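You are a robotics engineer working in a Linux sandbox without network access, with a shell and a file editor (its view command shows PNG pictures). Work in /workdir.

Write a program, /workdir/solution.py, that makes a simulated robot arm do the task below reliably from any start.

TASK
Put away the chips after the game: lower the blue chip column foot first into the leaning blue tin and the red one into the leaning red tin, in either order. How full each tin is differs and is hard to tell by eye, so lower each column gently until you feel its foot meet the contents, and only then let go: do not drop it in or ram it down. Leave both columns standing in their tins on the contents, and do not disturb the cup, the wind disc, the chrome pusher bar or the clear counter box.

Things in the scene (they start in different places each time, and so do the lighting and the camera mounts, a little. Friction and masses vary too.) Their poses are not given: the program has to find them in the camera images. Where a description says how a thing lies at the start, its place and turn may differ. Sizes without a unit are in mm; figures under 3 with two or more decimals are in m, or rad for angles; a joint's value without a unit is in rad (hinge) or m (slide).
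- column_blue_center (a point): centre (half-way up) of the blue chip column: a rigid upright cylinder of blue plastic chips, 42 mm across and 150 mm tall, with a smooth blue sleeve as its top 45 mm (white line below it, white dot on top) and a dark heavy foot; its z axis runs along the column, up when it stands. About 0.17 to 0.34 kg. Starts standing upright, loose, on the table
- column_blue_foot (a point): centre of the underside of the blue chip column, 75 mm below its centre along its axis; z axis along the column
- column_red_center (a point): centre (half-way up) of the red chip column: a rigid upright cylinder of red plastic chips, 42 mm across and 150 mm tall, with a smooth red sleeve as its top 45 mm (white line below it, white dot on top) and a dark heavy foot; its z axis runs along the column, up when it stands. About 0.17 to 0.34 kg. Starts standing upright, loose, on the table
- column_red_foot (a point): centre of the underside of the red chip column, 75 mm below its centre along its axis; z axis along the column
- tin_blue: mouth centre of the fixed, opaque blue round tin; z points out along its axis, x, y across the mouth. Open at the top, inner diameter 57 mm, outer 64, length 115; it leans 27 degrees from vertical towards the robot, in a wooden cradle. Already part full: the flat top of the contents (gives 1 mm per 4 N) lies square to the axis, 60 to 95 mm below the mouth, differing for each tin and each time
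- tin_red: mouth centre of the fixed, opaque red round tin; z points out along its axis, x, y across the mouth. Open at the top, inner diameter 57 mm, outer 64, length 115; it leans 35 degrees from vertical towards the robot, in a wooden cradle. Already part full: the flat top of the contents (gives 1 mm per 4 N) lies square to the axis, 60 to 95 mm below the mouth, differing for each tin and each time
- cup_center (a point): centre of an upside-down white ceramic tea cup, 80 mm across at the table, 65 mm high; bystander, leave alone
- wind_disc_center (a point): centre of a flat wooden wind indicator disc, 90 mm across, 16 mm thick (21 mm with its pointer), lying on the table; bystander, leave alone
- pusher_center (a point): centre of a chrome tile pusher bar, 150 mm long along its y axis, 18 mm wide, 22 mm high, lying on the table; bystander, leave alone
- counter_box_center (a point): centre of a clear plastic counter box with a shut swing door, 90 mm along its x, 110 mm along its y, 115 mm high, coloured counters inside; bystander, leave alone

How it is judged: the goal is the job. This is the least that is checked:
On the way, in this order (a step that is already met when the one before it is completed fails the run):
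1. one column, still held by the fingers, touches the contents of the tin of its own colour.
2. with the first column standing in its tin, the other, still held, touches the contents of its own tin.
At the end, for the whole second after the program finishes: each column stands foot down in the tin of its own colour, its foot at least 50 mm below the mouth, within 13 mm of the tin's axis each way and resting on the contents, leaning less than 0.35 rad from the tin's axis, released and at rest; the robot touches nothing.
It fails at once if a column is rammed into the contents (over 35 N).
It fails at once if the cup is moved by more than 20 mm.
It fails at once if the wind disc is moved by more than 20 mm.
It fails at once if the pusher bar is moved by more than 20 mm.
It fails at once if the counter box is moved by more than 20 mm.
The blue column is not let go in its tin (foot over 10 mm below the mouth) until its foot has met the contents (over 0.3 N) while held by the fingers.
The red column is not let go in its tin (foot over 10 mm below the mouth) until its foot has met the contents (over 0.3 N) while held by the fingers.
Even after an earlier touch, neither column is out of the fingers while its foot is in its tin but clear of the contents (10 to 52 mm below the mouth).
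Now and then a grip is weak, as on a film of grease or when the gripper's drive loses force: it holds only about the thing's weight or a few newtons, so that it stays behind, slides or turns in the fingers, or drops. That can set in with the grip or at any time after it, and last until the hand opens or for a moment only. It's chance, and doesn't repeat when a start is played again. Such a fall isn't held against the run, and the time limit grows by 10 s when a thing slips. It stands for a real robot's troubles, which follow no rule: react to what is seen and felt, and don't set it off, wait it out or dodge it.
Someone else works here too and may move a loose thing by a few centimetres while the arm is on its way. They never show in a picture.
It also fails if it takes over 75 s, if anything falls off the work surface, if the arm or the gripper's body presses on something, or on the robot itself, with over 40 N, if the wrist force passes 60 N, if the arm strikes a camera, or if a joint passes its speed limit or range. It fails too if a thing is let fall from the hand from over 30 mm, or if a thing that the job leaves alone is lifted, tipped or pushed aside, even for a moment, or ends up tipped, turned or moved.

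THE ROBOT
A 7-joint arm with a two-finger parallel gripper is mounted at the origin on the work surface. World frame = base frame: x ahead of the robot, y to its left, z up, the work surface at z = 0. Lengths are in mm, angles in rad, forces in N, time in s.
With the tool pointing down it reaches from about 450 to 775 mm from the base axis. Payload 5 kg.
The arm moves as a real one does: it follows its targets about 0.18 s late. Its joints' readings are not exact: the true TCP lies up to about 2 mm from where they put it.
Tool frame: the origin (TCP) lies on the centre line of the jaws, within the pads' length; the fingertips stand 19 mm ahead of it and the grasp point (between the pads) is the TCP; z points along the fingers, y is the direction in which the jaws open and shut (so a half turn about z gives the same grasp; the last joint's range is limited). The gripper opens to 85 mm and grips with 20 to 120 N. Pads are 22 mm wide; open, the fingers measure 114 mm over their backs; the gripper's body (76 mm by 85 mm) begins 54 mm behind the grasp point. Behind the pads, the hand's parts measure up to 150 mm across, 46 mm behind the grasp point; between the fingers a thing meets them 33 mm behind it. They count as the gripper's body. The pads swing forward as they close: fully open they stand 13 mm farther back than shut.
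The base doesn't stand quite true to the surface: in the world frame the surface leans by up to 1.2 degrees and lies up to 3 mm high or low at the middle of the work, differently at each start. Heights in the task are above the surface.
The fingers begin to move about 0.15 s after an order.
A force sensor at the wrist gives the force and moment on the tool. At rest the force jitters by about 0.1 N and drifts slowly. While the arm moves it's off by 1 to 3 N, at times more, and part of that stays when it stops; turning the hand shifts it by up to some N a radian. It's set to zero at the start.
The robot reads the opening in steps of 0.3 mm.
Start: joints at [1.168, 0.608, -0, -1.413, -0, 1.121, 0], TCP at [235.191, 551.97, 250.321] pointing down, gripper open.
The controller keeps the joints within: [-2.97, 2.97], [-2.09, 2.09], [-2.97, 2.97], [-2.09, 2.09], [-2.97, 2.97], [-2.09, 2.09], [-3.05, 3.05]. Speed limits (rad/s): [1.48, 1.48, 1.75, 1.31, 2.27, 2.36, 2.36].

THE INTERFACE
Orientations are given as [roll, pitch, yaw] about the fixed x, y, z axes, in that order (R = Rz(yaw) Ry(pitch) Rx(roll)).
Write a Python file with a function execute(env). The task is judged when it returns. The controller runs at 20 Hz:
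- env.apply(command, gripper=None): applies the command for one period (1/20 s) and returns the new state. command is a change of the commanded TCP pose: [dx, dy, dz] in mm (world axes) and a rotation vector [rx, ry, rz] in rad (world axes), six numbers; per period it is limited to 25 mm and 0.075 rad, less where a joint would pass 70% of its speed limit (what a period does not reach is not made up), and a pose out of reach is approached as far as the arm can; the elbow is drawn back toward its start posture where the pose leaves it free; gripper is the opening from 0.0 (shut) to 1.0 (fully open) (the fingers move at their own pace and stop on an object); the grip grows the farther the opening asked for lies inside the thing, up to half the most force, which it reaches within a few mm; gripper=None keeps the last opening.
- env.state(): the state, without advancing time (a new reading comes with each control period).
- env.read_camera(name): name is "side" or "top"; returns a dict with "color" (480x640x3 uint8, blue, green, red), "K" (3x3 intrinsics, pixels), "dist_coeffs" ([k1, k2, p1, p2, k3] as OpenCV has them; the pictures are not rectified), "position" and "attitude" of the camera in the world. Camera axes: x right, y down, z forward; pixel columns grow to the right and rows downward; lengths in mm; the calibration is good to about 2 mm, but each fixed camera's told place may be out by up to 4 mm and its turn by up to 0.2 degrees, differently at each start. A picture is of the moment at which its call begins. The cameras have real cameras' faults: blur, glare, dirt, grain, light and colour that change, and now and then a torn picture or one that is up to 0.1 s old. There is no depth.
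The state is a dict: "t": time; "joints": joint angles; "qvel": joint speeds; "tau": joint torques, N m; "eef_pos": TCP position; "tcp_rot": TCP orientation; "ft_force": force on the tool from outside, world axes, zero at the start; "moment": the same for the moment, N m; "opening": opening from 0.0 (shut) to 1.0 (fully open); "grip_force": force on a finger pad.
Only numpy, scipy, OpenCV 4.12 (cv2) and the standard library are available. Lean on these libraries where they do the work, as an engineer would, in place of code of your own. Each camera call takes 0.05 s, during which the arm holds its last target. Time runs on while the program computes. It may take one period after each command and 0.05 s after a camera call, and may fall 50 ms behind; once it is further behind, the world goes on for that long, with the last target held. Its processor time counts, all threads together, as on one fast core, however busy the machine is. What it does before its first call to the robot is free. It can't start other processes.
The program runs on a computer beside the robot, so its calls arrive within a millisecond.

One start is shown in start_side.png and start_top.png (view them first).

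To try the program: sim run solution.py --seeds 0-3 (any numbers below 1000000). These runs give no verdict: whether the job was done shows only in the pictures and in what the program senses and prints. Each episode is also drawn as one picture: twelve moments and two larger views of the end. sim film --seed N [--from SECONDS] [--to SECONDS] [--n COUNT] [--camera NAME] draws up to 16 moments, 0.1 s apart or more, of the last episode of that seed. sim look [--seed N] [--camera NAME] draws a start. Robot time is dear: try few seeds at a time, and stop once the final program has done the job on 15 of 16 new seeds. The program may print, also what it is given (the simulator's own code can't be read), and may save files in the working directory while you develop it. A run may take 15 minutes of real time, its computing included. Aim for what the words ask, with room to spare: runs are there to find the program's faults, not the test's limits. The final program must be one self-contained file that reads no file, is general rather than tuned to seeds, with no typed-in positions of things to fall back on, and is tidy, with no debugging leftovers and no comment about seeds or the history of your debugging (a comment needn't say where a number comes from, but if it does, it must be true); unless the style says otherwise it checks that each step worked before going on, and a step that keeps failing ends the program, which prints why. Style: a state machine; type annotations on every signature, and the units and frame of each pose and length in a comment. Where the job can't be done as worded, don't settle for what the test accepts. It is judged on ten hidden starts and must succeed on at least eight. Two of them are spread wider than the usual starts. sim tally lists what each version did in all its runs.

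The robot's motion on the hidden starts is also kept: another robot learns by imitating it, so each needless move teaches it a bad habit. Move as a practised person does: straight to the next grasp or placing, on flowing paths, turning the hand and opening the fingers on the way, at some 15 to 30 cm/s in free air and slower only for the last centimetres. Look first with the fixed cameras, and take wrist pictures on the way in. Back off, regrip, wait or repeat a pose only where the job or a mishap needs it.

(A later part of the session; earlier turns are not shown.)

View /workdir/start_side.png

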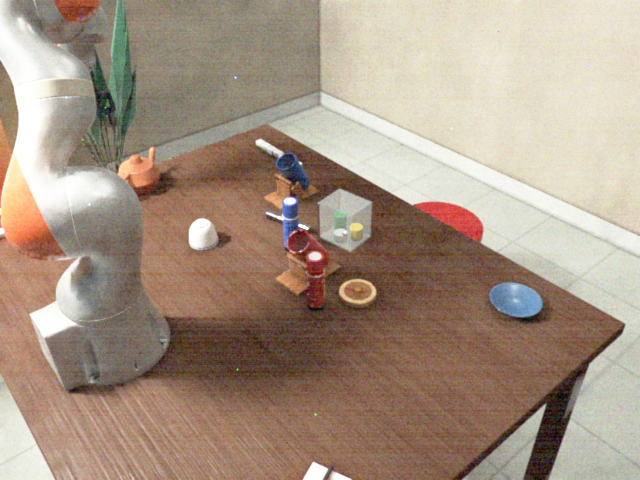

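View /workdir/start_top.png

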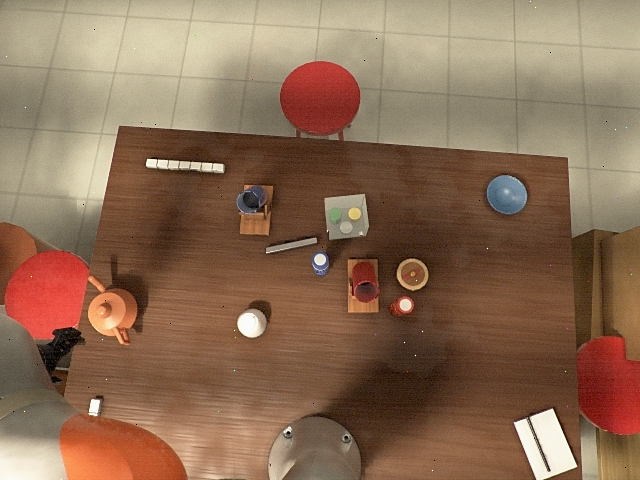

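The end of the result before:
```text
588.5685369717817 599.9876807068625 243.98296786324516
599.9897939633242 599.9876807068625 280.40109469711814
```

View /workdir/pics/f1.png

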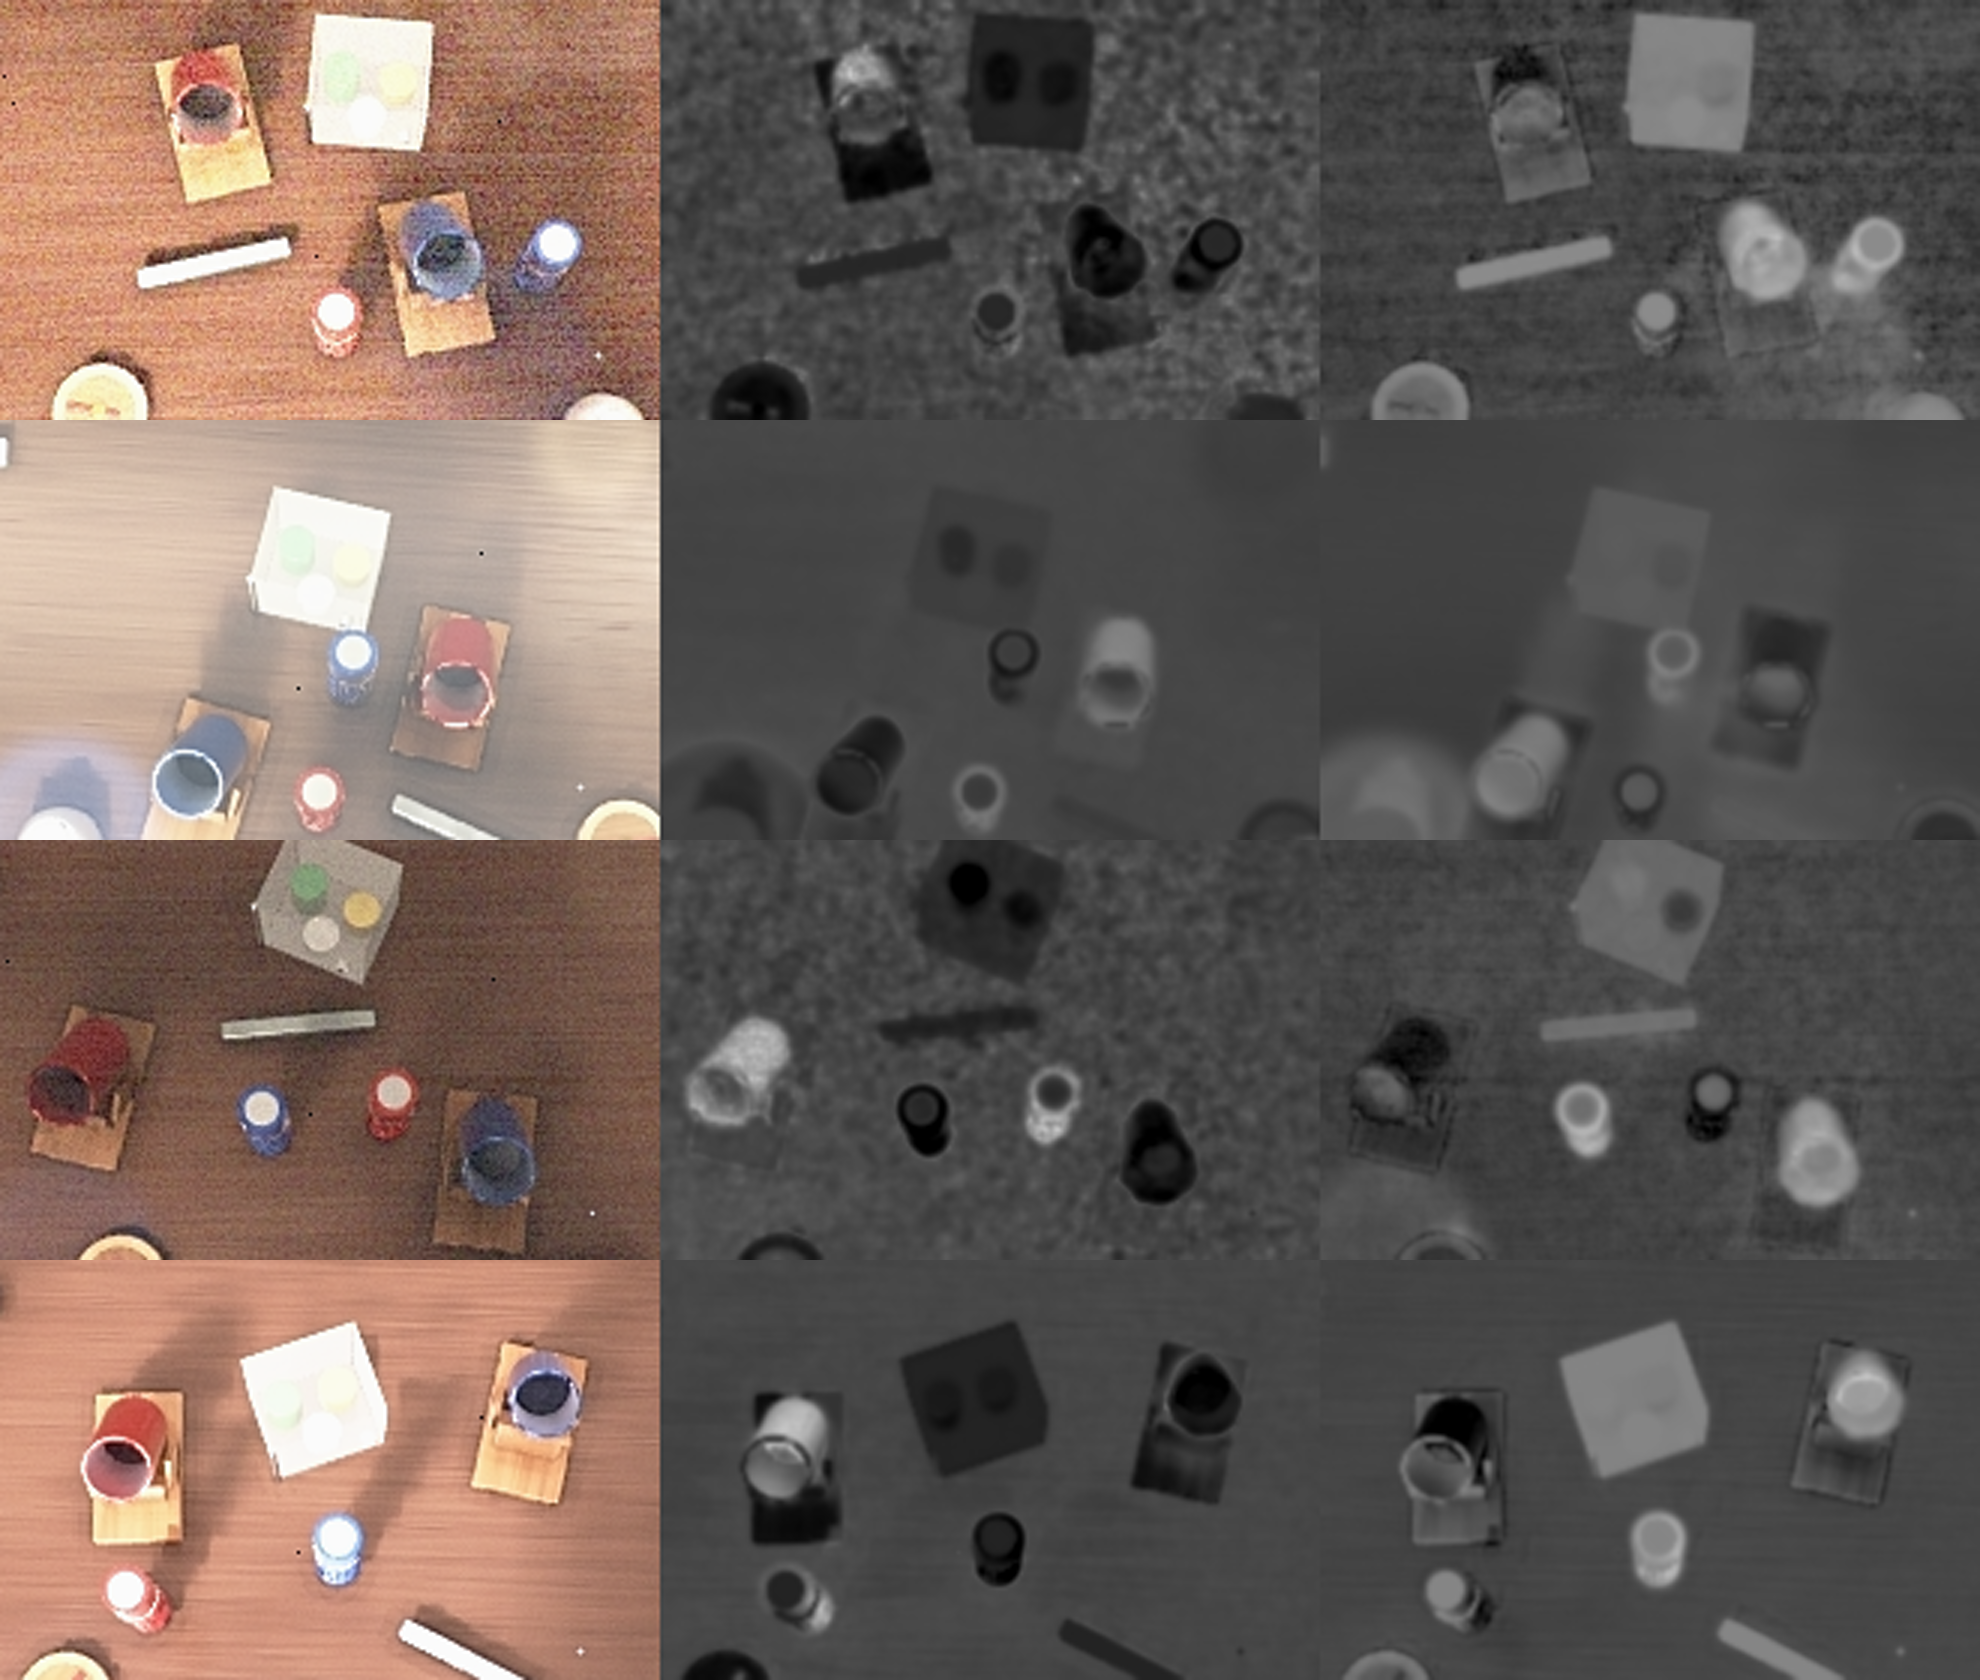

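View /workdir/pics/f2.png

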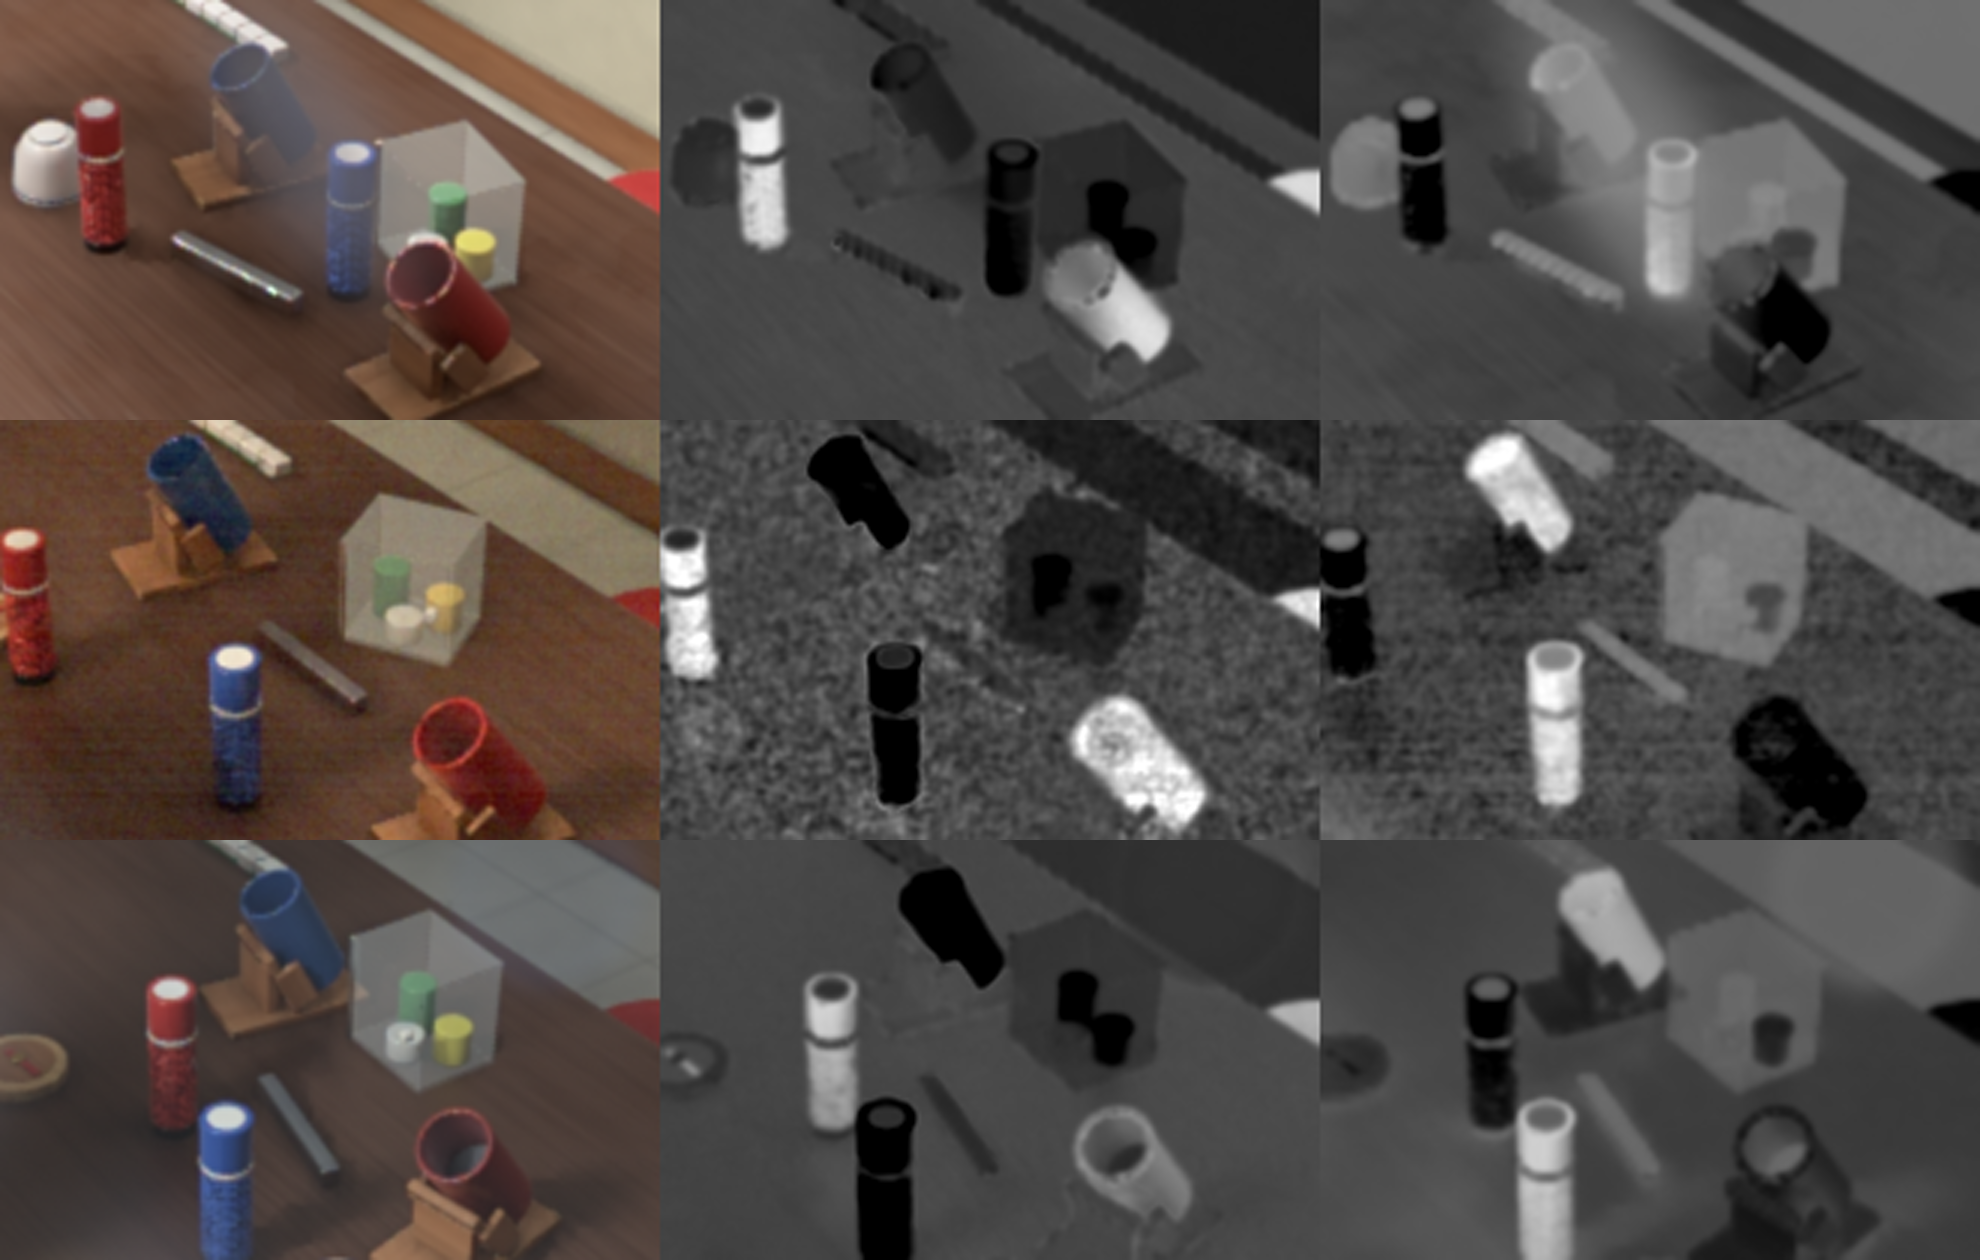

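```bash
cd /workdir; cat > vis.py <<'E'
from __future__ import annotations
from dataclasses import dataclass
from typing import Any, Callable
import cv2
import numpy as np
from scipy.optimize import least_squares
from scipy.spatial.transform import Rotation

Array = np.ndarray
UP = np.array([0.0, 0.0, 1.0])
COLOURS = ("blue", "red")
COLUMN_RADIUS, COLUMN_LENGTH = 21.0, 150.0
TIN_RADIUS, TIN_LENGTH = 32.0, 115.0
TIN_LEAN = {"blue": np.radians(27.0), "red": np.radians(35.0)}
MOUTH_HEIGHT = {"blue": 125.0, "red": 120.0}
WORK_X, WORK_Y = (330.0, 900.0), (-480.0, 480.0)
DOT_RADIUS=16.0; LINE=-46.5

def unit(v: Array) -> Array:
    return v / np.maximum(np.linalg.norm(v, axis=-1, keepdims=True), 1e-9)

class Picture:
    def __init__(self, shots: list[dict[str, Any]]) -> None:
        shot = shots[0]
        self.K, self.dist = shot["K"], shot["dist_coeffs"]
        self.position = np.asarray(shot["position"], float)
        self.rotation = Rotation.from_euler("xyz", shot["attitude"]).as_matrix()
        frames = [s["color"] for s in shots]
        if len(frames) == 3:
            a, b, c = frames
            frames = [cv2.max(cv2.min(a, b), cv2.min(cv2.max(a, b), c))]
        image = cv2.GaussianBlur(frames[0].astype(np.float32), (0, 0), 0.7)
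        b, g, r = cv2.split(image)
        total = b + g + r + 30.0
        self.maps = {"red": (r - g - np.abs(g - b)) / total, "blue": (b - r) / total * 0.8,
                     "white": 0.3 * np.log(np.minimum(np.minimum(b, r), g) + 40.0),
                     "light": 0.5 * np.log(total + 60)}
        self.soft = {}

    def project(self, points: Array) -> Array:
        q = (points - self.position.astype(points.dtype)) @ self.rotation.astype(points.dtype)
        x, y = q[..., 0] / q[..., 2], q[..., 1] / q[..., 2]
        k1, k2, p1, p2, k3 = map(float, self.dist)
        r2 = x * x + y * y
        gain = 1 + r2 * (k1 + r2 * (k2 + r2 * k3))
        x, y = x * gain + 2 * p1 * x * y + p2 * (r2 + 2 * x * x), y * gain + p1 * (r2 + 2 * y * y) + 2 * p2 * x * y
        return np.stack([x * float(self.K[0, 0]) + float(self.K[0, 2]), y * float(self.K[1, 1]) + float(self.K[1, 2])], -1)

    def sample(self, name, pixels, coarse):
        if coarse and name not in self.soft:
            self.soft[name] = cv2.GaussianBlur(self.maps[name], (0, 0), 1.2)
        return cv2.remap((self.soft if coarse else self.maps)[name], pixels.astype(np.float32), None, cv2.INTER_LINEAR, borderMode=cv2.BORDER_REPLICATE)

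def arc(radius, height, start, stop, n):
    a = np.radians(start + (stop - start) * (np.arange(n) + 0.5) / n)
    return np.c_[radius*np.cos(a), radius*np.sin(a), np.full(n, height), -np.sin(a), np.cos(a), np.zeros(n)]
def flanks(radius, low, high, n):
    h = np.linspace(low, high, n); z = np.zeros(n)
    return np.r_[np.c_[z, z+radius, h, z, z, z+1], np.c_[z, z-radius, h, z, z, z-1]]

# (points, map, offsets, weight)
def column_model(colour, k=2):
    return [(np.r_[flanks(21, -135, -5, 6*k), arc(21, 0, 90, 270, 2*k), arc(21, -142, -90, 90, 2*k)], colour, (1, -1), 1.0),
            (arc(DOT_RADIUS, 0, 0, 360, 4*k), "white", (1, -1), 0.6),
            (arc(21, LINE, -70, 70, 2*k), "white", (0, 1.8), 0.15),
            (arc(21, LINE, -70, 70, 2*k), "white", (0, -1.8), 0.15)]
def tin_model(colour, k=2):
    return [(np.r_[flanks(32, -108, -8, 4*k), arc(32, 0, 90, 270, 5*k), arc(32, -115, -90, 90, 4*k)], colour, (1, -1), 1.0),
            (arc(30.2, 0, 0, 360, 10*k), "light", (0, 1.5), 0.35),
            (arc(30.2, 0, 0, 360, 10*k), "light", (0, -1.5), 0.35)]

def outline(pic, pts, tops, axes):
    toward = pic.position - tops
    u = unit(toward - axes * np.sum(toward * axes, -1, keepdims=True))
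    frames = np.stack([u, np.cross(axes, u), axes], 1).astype(np.float32)
    pts = pts.astype(np.float32)
    world = tops[:, None].astype(np.float32) + pts[:, :3] @ frames
    px = pic.project(world)
    t = pic.project(world + pts[:, 3:] @ frames) - px
    t /= np.hypot(t[..., :1], t[..., 1:]) + 1e-6
    return px, np.stack([t[..., 1], -t[..., 0]], -1)

def match(pic, model, tops, axes, coarse=False):
    total = 0.0
    reach = 2.4 if coarse else 1.2
    for pts, name, (a, b), w in model:
        px, n = outline(pic, pts, tops, axes)
        d = pic.sample(name, px + a*reach*n, coarse) - pic.sample(name, px + b*reach*n, coarse)
        total = total + w * np.mean(d / (np.abs(d) + 0.1), 1)
    return total

def climb(score, start, spread, rounds=6, n=80):
    rng = np.random.default_rng(0)
    mean, spread = np.array(start, float), np.array(spread, float)
    cov = np.diag(spread**2)
    for _ in range(rounds):
        trials = rng.multivariate_normal(mean, cov, n, method="cholesky"); trials[0] = mean
        best = trials[np.argsort(-score(trials))[: n // 8]]
        cov = 0.25 * cov * 0.5 + (best - mean).T @ (best - mean) / len(best) * 0.75
        mean = best.mean(0)
    return mean, float(score(mean[None])[0])

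def tin_axis(colour, yaw):
    lean = TIN_LEAN[colour]; yaw=np.asarray(yaw)
    return np.stack([-np.sin(lean)*np.cos(yaw), -np.sin(lean)*np.sin(yaw), np.full(yaw.shape, np.cos(lean))], -1)
E
cat > t1.py <<'E'
from vis import *
import pickle,glob,time,sys
np.set_printoptions(precision=1,suppress=True,linewidth=200)
T={'top':[],'side':[]};Z=[]
for f in sorted(glob.glob('data/c*.pkl')):
    d=pickle.load(open(f,'rb'));t0=time.process_time()
    pics={n:Picture(d[n][:3]) for n in('top','side')}
    res={};line=f[5:9]
    for kind in('col','tin'):
      for c in COLOURS:
        mk=column_model if kind=='col' else tin_model
        h=150 if kind=='col' else MOUTH_HEIGHT[c]
        g=np.mgrid[330:900:9,-480:480:9].reshape(2,-1).T.astype(float)
        ax=lambda y:(np.tile(UP,(len(y),1)) if kind=='col' else tin_axis(c,y))
        tops=np.c_[g,np.full(len(g),h)]
        s=sum(match(p,mk(c,1),tops,ax(np.zeros(len(g))),True) for p in pics.values())
        i=s.argmax(); s2=s[np.linalg.norm(g-g[i],axis=1)>40].max()
        m=mk(c,3)
        x,v=climb(lambda X:sum(match(p,m,X[:,:3],ax(X[:,3])) for p in pics.values()),[*tops[i],0],[5,5,5,.15],10,100)
        res[kind,c]=(x,m,ax(x[3:]))
        line+=f' | {x[:3]} {np.degrees(x[3])*(kind=="tin"):3.0f} {s[i]:.2f}/{s2:.2f} {v:.2f}'
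        Z.append(x[2])
    print(line,round(time.process_time()-t0,2))
    for n,p in pics.items():
      for key,(x,m,a) in res.items():
        u,v=p.project(x[:3]-a[0]*(70 if key[0]=='col' else 50)).astype(int)
        im=cv2.resize(d[n][0]['color'][v-32:v+32,u-24:u+24],None,fx=5,fy=5,interpolation=cv2.INTER_CUBIC)
        for pts,_,o,_ in m:
            px,nn=outline(p,pts,x[None,:3],a)
            for q,k in zip(px[0],nn[0]):
                q=(q-[u-24,v-32]+.5)*5-.5
                cv2.circle(im,tuple(np.round(q).astype(int).tolist()),1,(0,255,0),-1)
        T[n].append(im)
print(np.array(Z).reshape(-1,4).mean(0))
for b in range(0,80,20):
  cv2.imwrite(f'pics/o{b}.png',np.vstack([np.hstack(T['top'][i:i+4]+T['side'][i:i+4]) for i in range(b,b+20,4)]))
E
OMP_NUM_THREADS=1 python3 t1.py
```

View /workdir/pics/o0.png

```text
c000 | [455.9  70.7 151.3]   0 2.16/0.82 2.05 | [ 405.  -132.7  148.1]  -0 1.59/0.68 1.55 | [707.9 117.4 129. ] -11 1.40/0.58 1.40 | [ 589.9 -240.3  120.3]  10 1.51/0.54 1.34 0.48
c001 | [ 484.9 -162.9  146.1]  -0 1.95/0.70 1.80 | [554.3 163.2 143.1]   0 1.54/0.61 1.60 | [ 661.  -276.1  119.1]  16 1.32/0.60 1.21 | [645.4 322.8 111.5]  -1 1.32/0.57 1.05 0.41
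c002 | [539.8  55.2 145.5]  -0 1.92/0.73 1.93 | [436.1 -85.4 145.1]   0 1.47/0.69 1.80 | [ 542.1 -210.1  124.4]   3 1.70/0.73 1.72 | [646.4  82.8 122.5] -10 1.24/0.49 1.27 0.4
c003 | [442.1 -75.2 157.5]   0 1.99/0.72 2.08 | [392.9 185.7 156.7]   0 1.77/0.69 1.96 | [601.8 254.9 133.4]  -5 1.39/0.55 1.44 | [ 538.9 -230.1  129.1]  -9 1.26/0.56 1.56 0.42
c004 | [519.7 -81.  155. ]  -0 2.07/0.79 2.09 | [490.2  63.4 157.5]  -0 1.49/0.67 1.83 | [665.9 153.7 139.8]  -2 1.19/0.67 1.22 | [ 619.5 -108.1  129. ] -10 1.23/0.50 1.43 0.43
c005 | [445.8  74.4 156.3]  -0 1.87/0.73 1.83 | [ 565.4 -122.   152.3]  -0 1.71/0.56 1.70 | [ 599.8 -298.9  126. ]  -2 1.59/0.53 1.42 | [492.5 327.7 134.8] -11 1.10/0.74 1.47 0.46
c006 | [560.3 -23.  158.5]   0 1.94/0.85 2.08 | [474.5  19.4 160.1]   0 1.33/0.72 1.78 | [624.9 112.1 136.3]  -1 1.55/0.73 1.56 | [ 561.7 -119.6  131.1]  -3 1.41/0.60 1.51 0.43
c007 | [566.6 -38.4 145.8]  -0 2.18/1.09 2.15 | [460.6 -39.6 146.2]   0 1.30/0.61 1.47 | [592.6 246.  122.9]  10 1.42/0.53 1.46 | [ 604.7 -258.7  119.9]  -2 1.39/0.51 1.55 0.47
c008 | [477.1 115.5 156.9]  -0 2.12/1.04 2.14 | [434.9 -83.7 153. ]   0 1.42/0.67 1.45 | [ 546.8 -144.4  132.5]  -5 1.39/0.62 1.56 | [600.3 219.4 133.7]   8 1.06/0.58 1.18 0.46
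c009 | [ 548.1 -189.6  148.9]  -0 1.62/1.01 1.34 | [488.3  -3.8 158.3]   0 1.01/0.60 1.06 | [ 534.1 -100.7  132. ]   3 0.96/0.46 0.83 | [685.5 114.2 120.3]   7 0.87/0.58 0.77 0.47
c010 | [ 406.8 -118.1  159.3]   0 1.72/0.98 1.67 | [463.2  52.8 164.5]   0 1.16/0.65 1.28 | [650.7 161.  139. ]  -5 1.30/0.45 1.43 | [ 547.4 -224.7  130.1]  13 0.93/0.53 1.33 0.49
c011 | [527.2 151.9 152.6]   0 1.97/0.75 1.68 | [477.6 -28.3 154.6]   0 1.44/0.56 1.45 | [ 599.3 -112.9  135.9]  -8 1.07/0.67 1.09 | [493.4 349.1 124.5] -13 1.39/0.55 1.14 0.49
c012 | [572.9 -18.7 154.1]   0 1.38/0.59 1.35 | [450.9   3.9 153.2]   0 1.38/0.62 1.54 | [451.9 117.9 131. ] -12 1.00/0.40 1.22 | [ 546.9 -112.   128.9] -10 0.98/0.40 1.17 0.52
c013 | [543.3  60.7 150.3]   0 2.03/0.74 1.95 | [555.5 -53.7 150.2]  -0 1.25/0.60 1.46 | [ 489.3 -144.2  127.5]  -6 1.31/0.62 1.26 | [560.2 239.1 126.7] -11 1.21/0.55 1.18 0.44
c014 | [476.4 215.5 146. ]  -0 2.12/0.58 2.06 | [452.  -78.5 147.5]  -0 1.55/0.55 1.95 | [ 525.5 -299.4  128.8]  10 1.48/0.58 1.51 | [593.1  78.7 121. ]   6 1.27/0.54 1.20 0.49
c015 | [601.2 -21.8 144.7]  -0 1.75/0.74 1.79 | [463.  174.7 148. ]   0 1.73/0.68 1.94 | [630.8 187.6 126.1]  -9 1.23/0.52 1.37 | [ 556.7 -166.4  117.3]  -2 1.55/0.57 1.41 0.48
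c016 | [504.8  85.3 158.3]   0 2.10/0.77 2.27 | [ 455.9 -112.2  160.2]   0 1.39/0.72 1.83 | [ 671.  -161.2  138. ]  -5 1.18/0.62 1.48 | [580.3 209.9 130.3]  14 1.03/0.56 1.17 0.47
c017 | [428.3  77.3 152.4]   0 2.12/0.70 2.01 | [481.3 -75.2 150.8]   0 1.66/0.83 1.70 | [562.9  54.7 130.1]  -2 1.40/0.52 1.48 | [ 526.1 -194.5  122.4]   4 1.55/0.58 1.33 0.48
c018 | [531.6  -6.9 159.7]   0 1.81/0.76 1.84 | [482.7 172.  160.9]  -0 0.81/0.69 1.11 | [ 660.1 -188.5  138.3] -10 1.06/0.54 1.19 | [591.5 189.1 137.1]   3 0.96/0.42 1.26 0.33
c019 | [471.1 -68.7 150.8]  -0 2.13/1.16 2.18 | [453.6 119.8 153.4]   0 1.57/0.71 1.72 | [ 639.6 -187.2  129.6] -10 1.34/0.60 1.58 | [467.3 230.5 131.8]   4 1.06/0.51 1.27 0.29
[152.5 153.2 131.  126.1]
```

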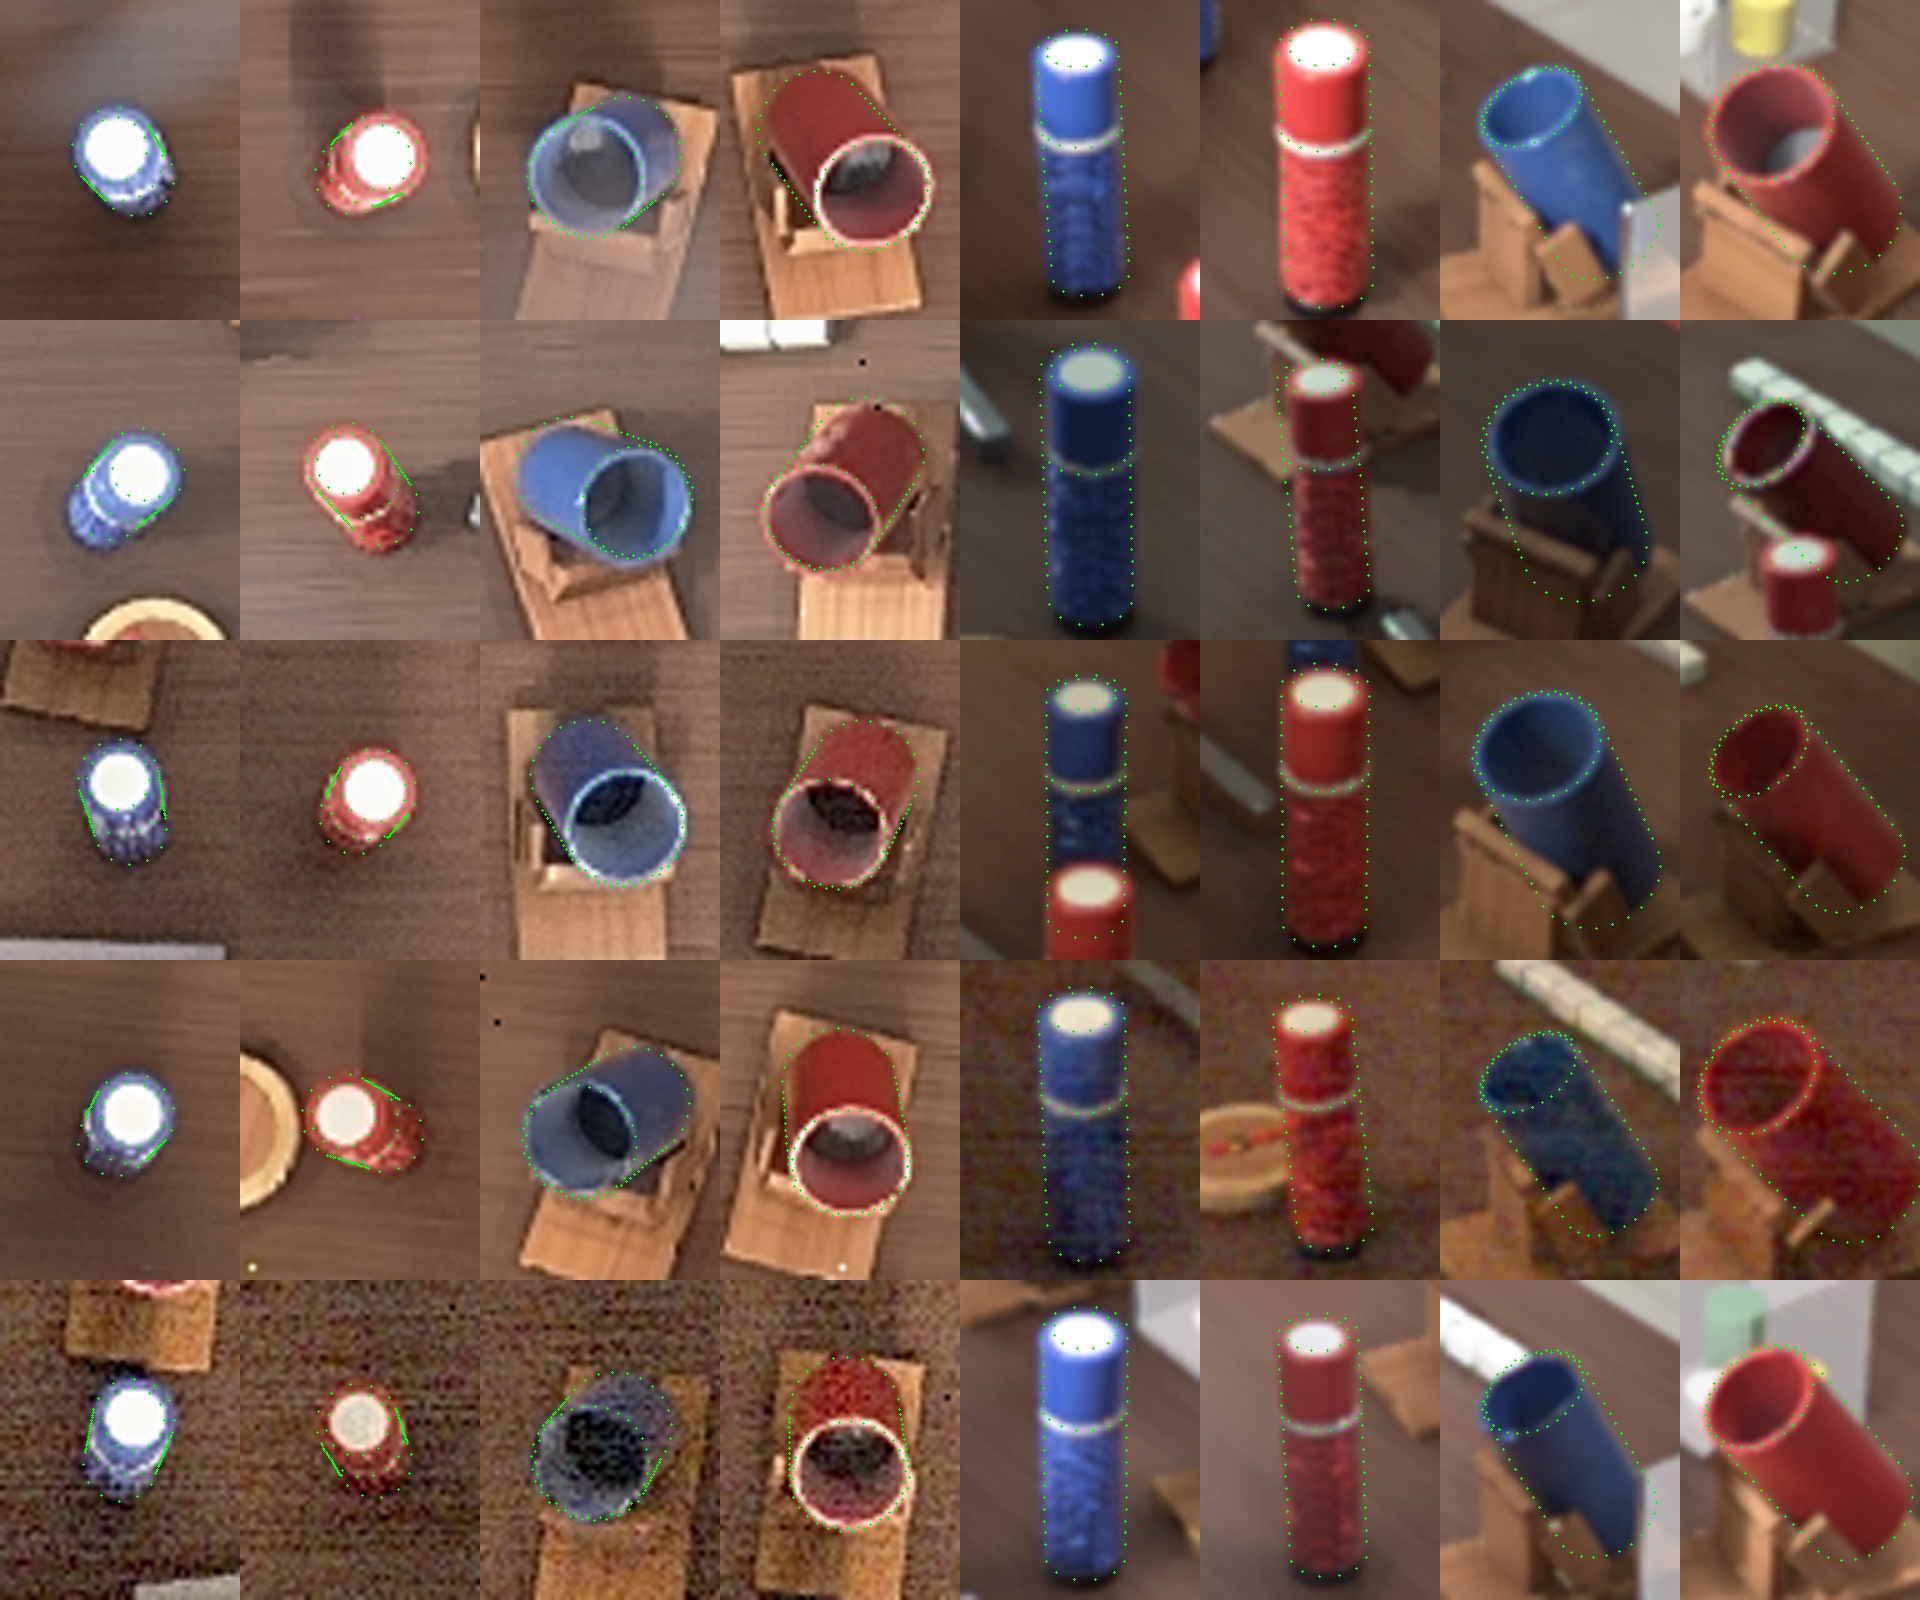

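```bash
cd /workdir; sed -i 's/{"blue": 125.0, "red": 120.0}/{"blue": 127.5, "red": 123.0}/' vis.py; cat > t2.py <<'E'
from vis import *
import pickle,glob,time,sys
np.set_printoptions(precision=1,suppress=True,linewidth=200)
D=[];RES=[];CAM=[];YY=[]
for f in sorted(glob.glob('data/c*.pkl')):
    d=pickle.load(open(f,'rb'));t0=time.process_time()
    pics={n:Picture(d[n][:3]) for n in('top','side')}
    obs=[];dd=[];yy=[]
    for kind in('col','tin'):
      for c in COLOURS:
        mk=column_model if kind=='col' else tin_model
        h=150 if kind=='col' else MOUTH_HEIGHT[c]
        g=np.mgrid[330:900:9,-480:480:9].reshape(2,-1).T.astype(float)
        ax=lambda y:(np.tile(UP,(len(y),1)) if kind=='col' else tin_axis(c,y))
        tops=np.c_[g,np.full(len(g),h)]
        s=sum(match(p,mk(c,1),tops,ax(np.zeros(len(g))),True) for p in pics.values())
        i=s.argmax(); m=mk(c,3)
        o=[];y=[]
        for p in pics.values():
            B=p.rotation[:,:2].T
            x,v=climb(lambda X:match(p,m,tops[i]+X[:,:2]@B,ax(X[:,2])),[0,0,0],[6,6,.15],10,100)
            o.append(tops[i]+x[:2]@B); y.append(np.degrees(x[2]))
        obs.append((h,o))
        if kind=='tin':yy+=y
    # residuals
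    def res(x):
        r=[]
        for k,(h,o) in enumerate(obs):
            P=np.r_[x[2*k:2*k+2],h+x[8]+x[9]*(x[2*k]-570)/1000+x[10]*x[2*k+1]/1000]
            for j,p in enumerate(pics.values()):
                e=x[11+6*j:17+6*j]
                Q=P+e[:3]+np.cross(e[3:]/1000,P-p.position)
                r+=list((p.project(Q)-p.project(o[j]))/.35)
        return np.r_[r,x[8:]/np.array([1.7,10,10]+[2.3,2.3,2.3,2,2,2]*2)]
    x0=np.r_[np.ravel([o[0][:2] for h,o in obs]),np.zeros(15)]
    s=least_squares(res,x0)
    r=s.fun[:16]*.35;RES.append(r)
    e=[s.x[11+6*j:14+6*j]+np.cross(s.x[14+6*j:17+6*j]/1000,np.array([550,0,140])-p.position) for j,p in enumerate(pics.values())]
    CAM.append(np.r_[s.x[8:11],e[0],e[1]]);YY.append(yy)
    print(f[5:9],r,np.array(yy),CAM[-1])
print(np.mean(RES,0),np.std(RES,0));print(np.mean(CAM,0),np.std(CAM,0))
Y=np.array(YY);print((Y[:,::2]-Y[:,1::2]).mean(0),(Y[:,::2]-Y[:,1::2]).std(0))
E
OMP_NUM_THREADS=1 python3 t2.py
```

```text
c000 [-0.  -0.   0.   0.1 -0.   0.1  0.1 -0.   0.  -0.  -0.   0.   0.1  0.  -0.  -0.1] [-13.4 -11.   11.5   7.2] [-0.1 -1.3  9.1  1.7 -0.4 -0.  -2.   1.1  0. ]
c001 [-0.2  0.1  0.2  0.2 -0.1  0.1  0.1  0.1  0.3 -0.2 -0.3 -0.1  0.1 -0.  -0.1 -0.1] [14.3 16.6  2.1  0.7] [ -0.6 -13.1   0.5  -1.5   3.5  -1.    2.2  -4.2  -2. ]
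c002 [ 0.   0.2  0.1 -0.3  0.2 -0.1 -0.2 -0.1 -0.   0.   0.   0.  -0.1 -0.1  0.   0.3] [  1.9   4.  -13.   -5.7] [-0.4 10.2  2.5  0.5  0.5  0.  -1.  -0.5 -1.6]
c003 [-0.1  0.   0.1  0.1 -0.1  0.1  0.1  0.   0.  -0.  -0.  -0.1  0.1 -0.1 -0.1  0. ] [ -9.6  -2.  -11.4  -6.6] [ 0.5 -4.5 -3.8 -0.1 -1.4 -0.3 -0.   2.3  3. ]
c004 [ 0.   0.1  0.  -0.1  0.2 -0.2 -0.2 -0.1 -0.2  0.1  0.2  0.4 -0.   0.1  0.1 -0.1] [ -7.9   7.5 -11.1  -6.9] [ 0.4 10.9 14.7  0.8 -2.1  0.1 -1.1  3.6  3.4]
c005 [-0.1  0.2  0.2 -0.  -0.1  0.2  0.2 -0.1  0.2 -0.4 -0.4  0.1 -0.1  0.   0.1  0.1] [ -3.7  -1.3 -13.9  -7.9] [-0.  -2.2 15.1  0.2  0.8 -1.9 -0.7  1.8  4.1]
c006 [ 0.1  0.1  0.  -0.1 -0.1 -0.2 -0.1  0.3  0.  -0.  -0.  -0.  -0.1  0.1  0.1  0. ] [-1.5  0.6 -3.2 -3.2] [ 0.9 -6.   0.1 -1.7 -1.5  0.   2.5  1.8  4.2]
c007 [-0.1  0.2  0.2 -0.1  0.  -0.  -0.1 -0.   0.  -0.1 -0.1  0.   0.  -0.1 -0.1  0.1] [10.4 10.7 -1.6 -2. ] [-0.3  1.4 -0.9  0.4  0.7  0.1 -0.6 -1.1 -2. ]
c008 [ 0.   0.  -0.  -0.1 -0.   0.3  0.2 -0.2  0.  -0.1 -0.1  0.2 -0.1 -0.1 -0.   0.3] [-5.8 -2.8  6.9 12.2] [ 0.3 10.3  9.   1.3 -1.7 -0.4 -1.3  3.1  3.4]
c009 [ 0.1 -0.1 -0.1 -0.1 -0.3  0.2  0.3  0.2 -0.  -0.   0.   0.1  0.1 -0.  -0.1 -0.2] [ 8.5  8.  10.3 17.6] [ 0.1 -9.1  0.9  4.  -2.2  0.5 -5.7  3.4 -0.6]
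c010 [-0.   0.1  0.1 -0.  -0.3  0.3  0.4  0.2  0.1 -0.1 -0.2 -0.1  0.2 -0.2 -0.2 -0. ] [-7.6 -4.8 14.6 11.9] [ 0.6 -7.4  5.6  1.1 -1.9 -1.  -1.4  4.2  5.3]
c011 [-0.   0.1  0.1 -0.1  0.1 -0.1 -0.1 -0.  -0.1 -0.   0.1  0.2  0.   0.   0.  -0.1] [ -9.   -5.5 -17.3  -6.9] [  0.5   4.5 -13.1   1.9  -2.7   0.6  -3.5   3.9   1. ]
c012 [-0.   0.1  0.1 -0.1  0.2 -0.1 -0.2 -0.1 -0.   0.   0.   0.  -0.2 -0.1  0.1  0.3] [-15.1  -8.7 -11.   -8.2] [ 0.4  2.3 -7.  -1.8 -0.7  0.   2.3  0.4  2. ]
c013 [-0.   0.2  0.2 -0.2 -0.  -0.   0.   0.   0.  -0.1 -0.1  0.  -0.  -0.1 -0.1  0.1] [ -7.4  -3.  -12.4  -9.2] [-0.1  0.6  4.4  1.7 -0.9  0.1 -2.5  1.6 -0.1]
c014 [-0.1  0.1  0.2 -0.   0.1  0.1 -0.  -0.2 -0.1 -0.   0.   0.1  0.1 -0.2 -0.2  0.1] [ 8.4 10.4  4.7  7.8] [-0.2  6.1 -7.6 -0.6  0.7 -0.3  0.9 -1.3 -0.6]
c015 [ 0.1  0.2  0.1 -0.3 -0.   0.   0.  -0.  -0.  -0.2 -0.1  0.2  0.  -0.  -0.   0. ] [-9.5 -8.6 -3.1 -0.5] [-0.5  0.8 10.3  0.6  1.  -0.2 -0.5 -1.1 -1.6]
c016 [ 0.   0.   0.  -0.   0.1 -0.3 -0.2  0.2 -0.   0.   0.   0.  -0.1  0.2  0.2 -0.1] [-4.8 -2.2  8.  13.1] [ 0.9 -2.4 -8.  -1.3 -1.9 -0.   0.8  2.9  4. ]
c017 [-0.   0.1  0.1 -0.   0.1 -0.  -0.1 -0.1 -0.1 -0.1  0.   0.2  0.1 -0.1 -0.1 -0. ] [-2.9  2.2  8.1  5.6] [-0.   3.8  8.  -1.6  1.2 -0.9  2.4 -0.8  2.1]
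c018 [ 0.   0.1  0.1 -0.2 -0.2  0.3  0.4 -0.1  0.1 -0.3 -0.3  0.2 -0.  -0.2 -0.1  0.2] [-13.7  -6.7   0.4   5.5] [ 0.4  4.4  3.8  0.5 -1.3 -1.7 -0.9  4.   6.3]
c019 [ 0.   0.3  0.3 -0.3  0.1  0.2  0.1 -0.3  0.1 -0.3 -0.3  0.2 -0.1 -0.2 -0.1  0.4] [-10.8 -10.    1.2   5.9] [-0.1  8.4 11.  -0.   0.4 -1.3  0.6  0.9  3.2]
[-0.   0.1  0.1 -0.1 -0.   0.   0.  -0.   0.  -0.1 -0.1  0.1  0.  -0.  -0.   0.1] [0.1 0.1 0.1 0.1 0.1 0.2 0.2 0.1 0.1 0.1 0.1 0.1 0.1 0.1 0.1 0.2]
[ 0.1  0.9  2.7  0.3 -0.5 -0.4 -0.5  1.3  1.7] [0.4 6.6 7.7 1.4 1.5 0.7 2.  2.2 2.5]
[-3.6 -3. ] [3.4 3.7]
```

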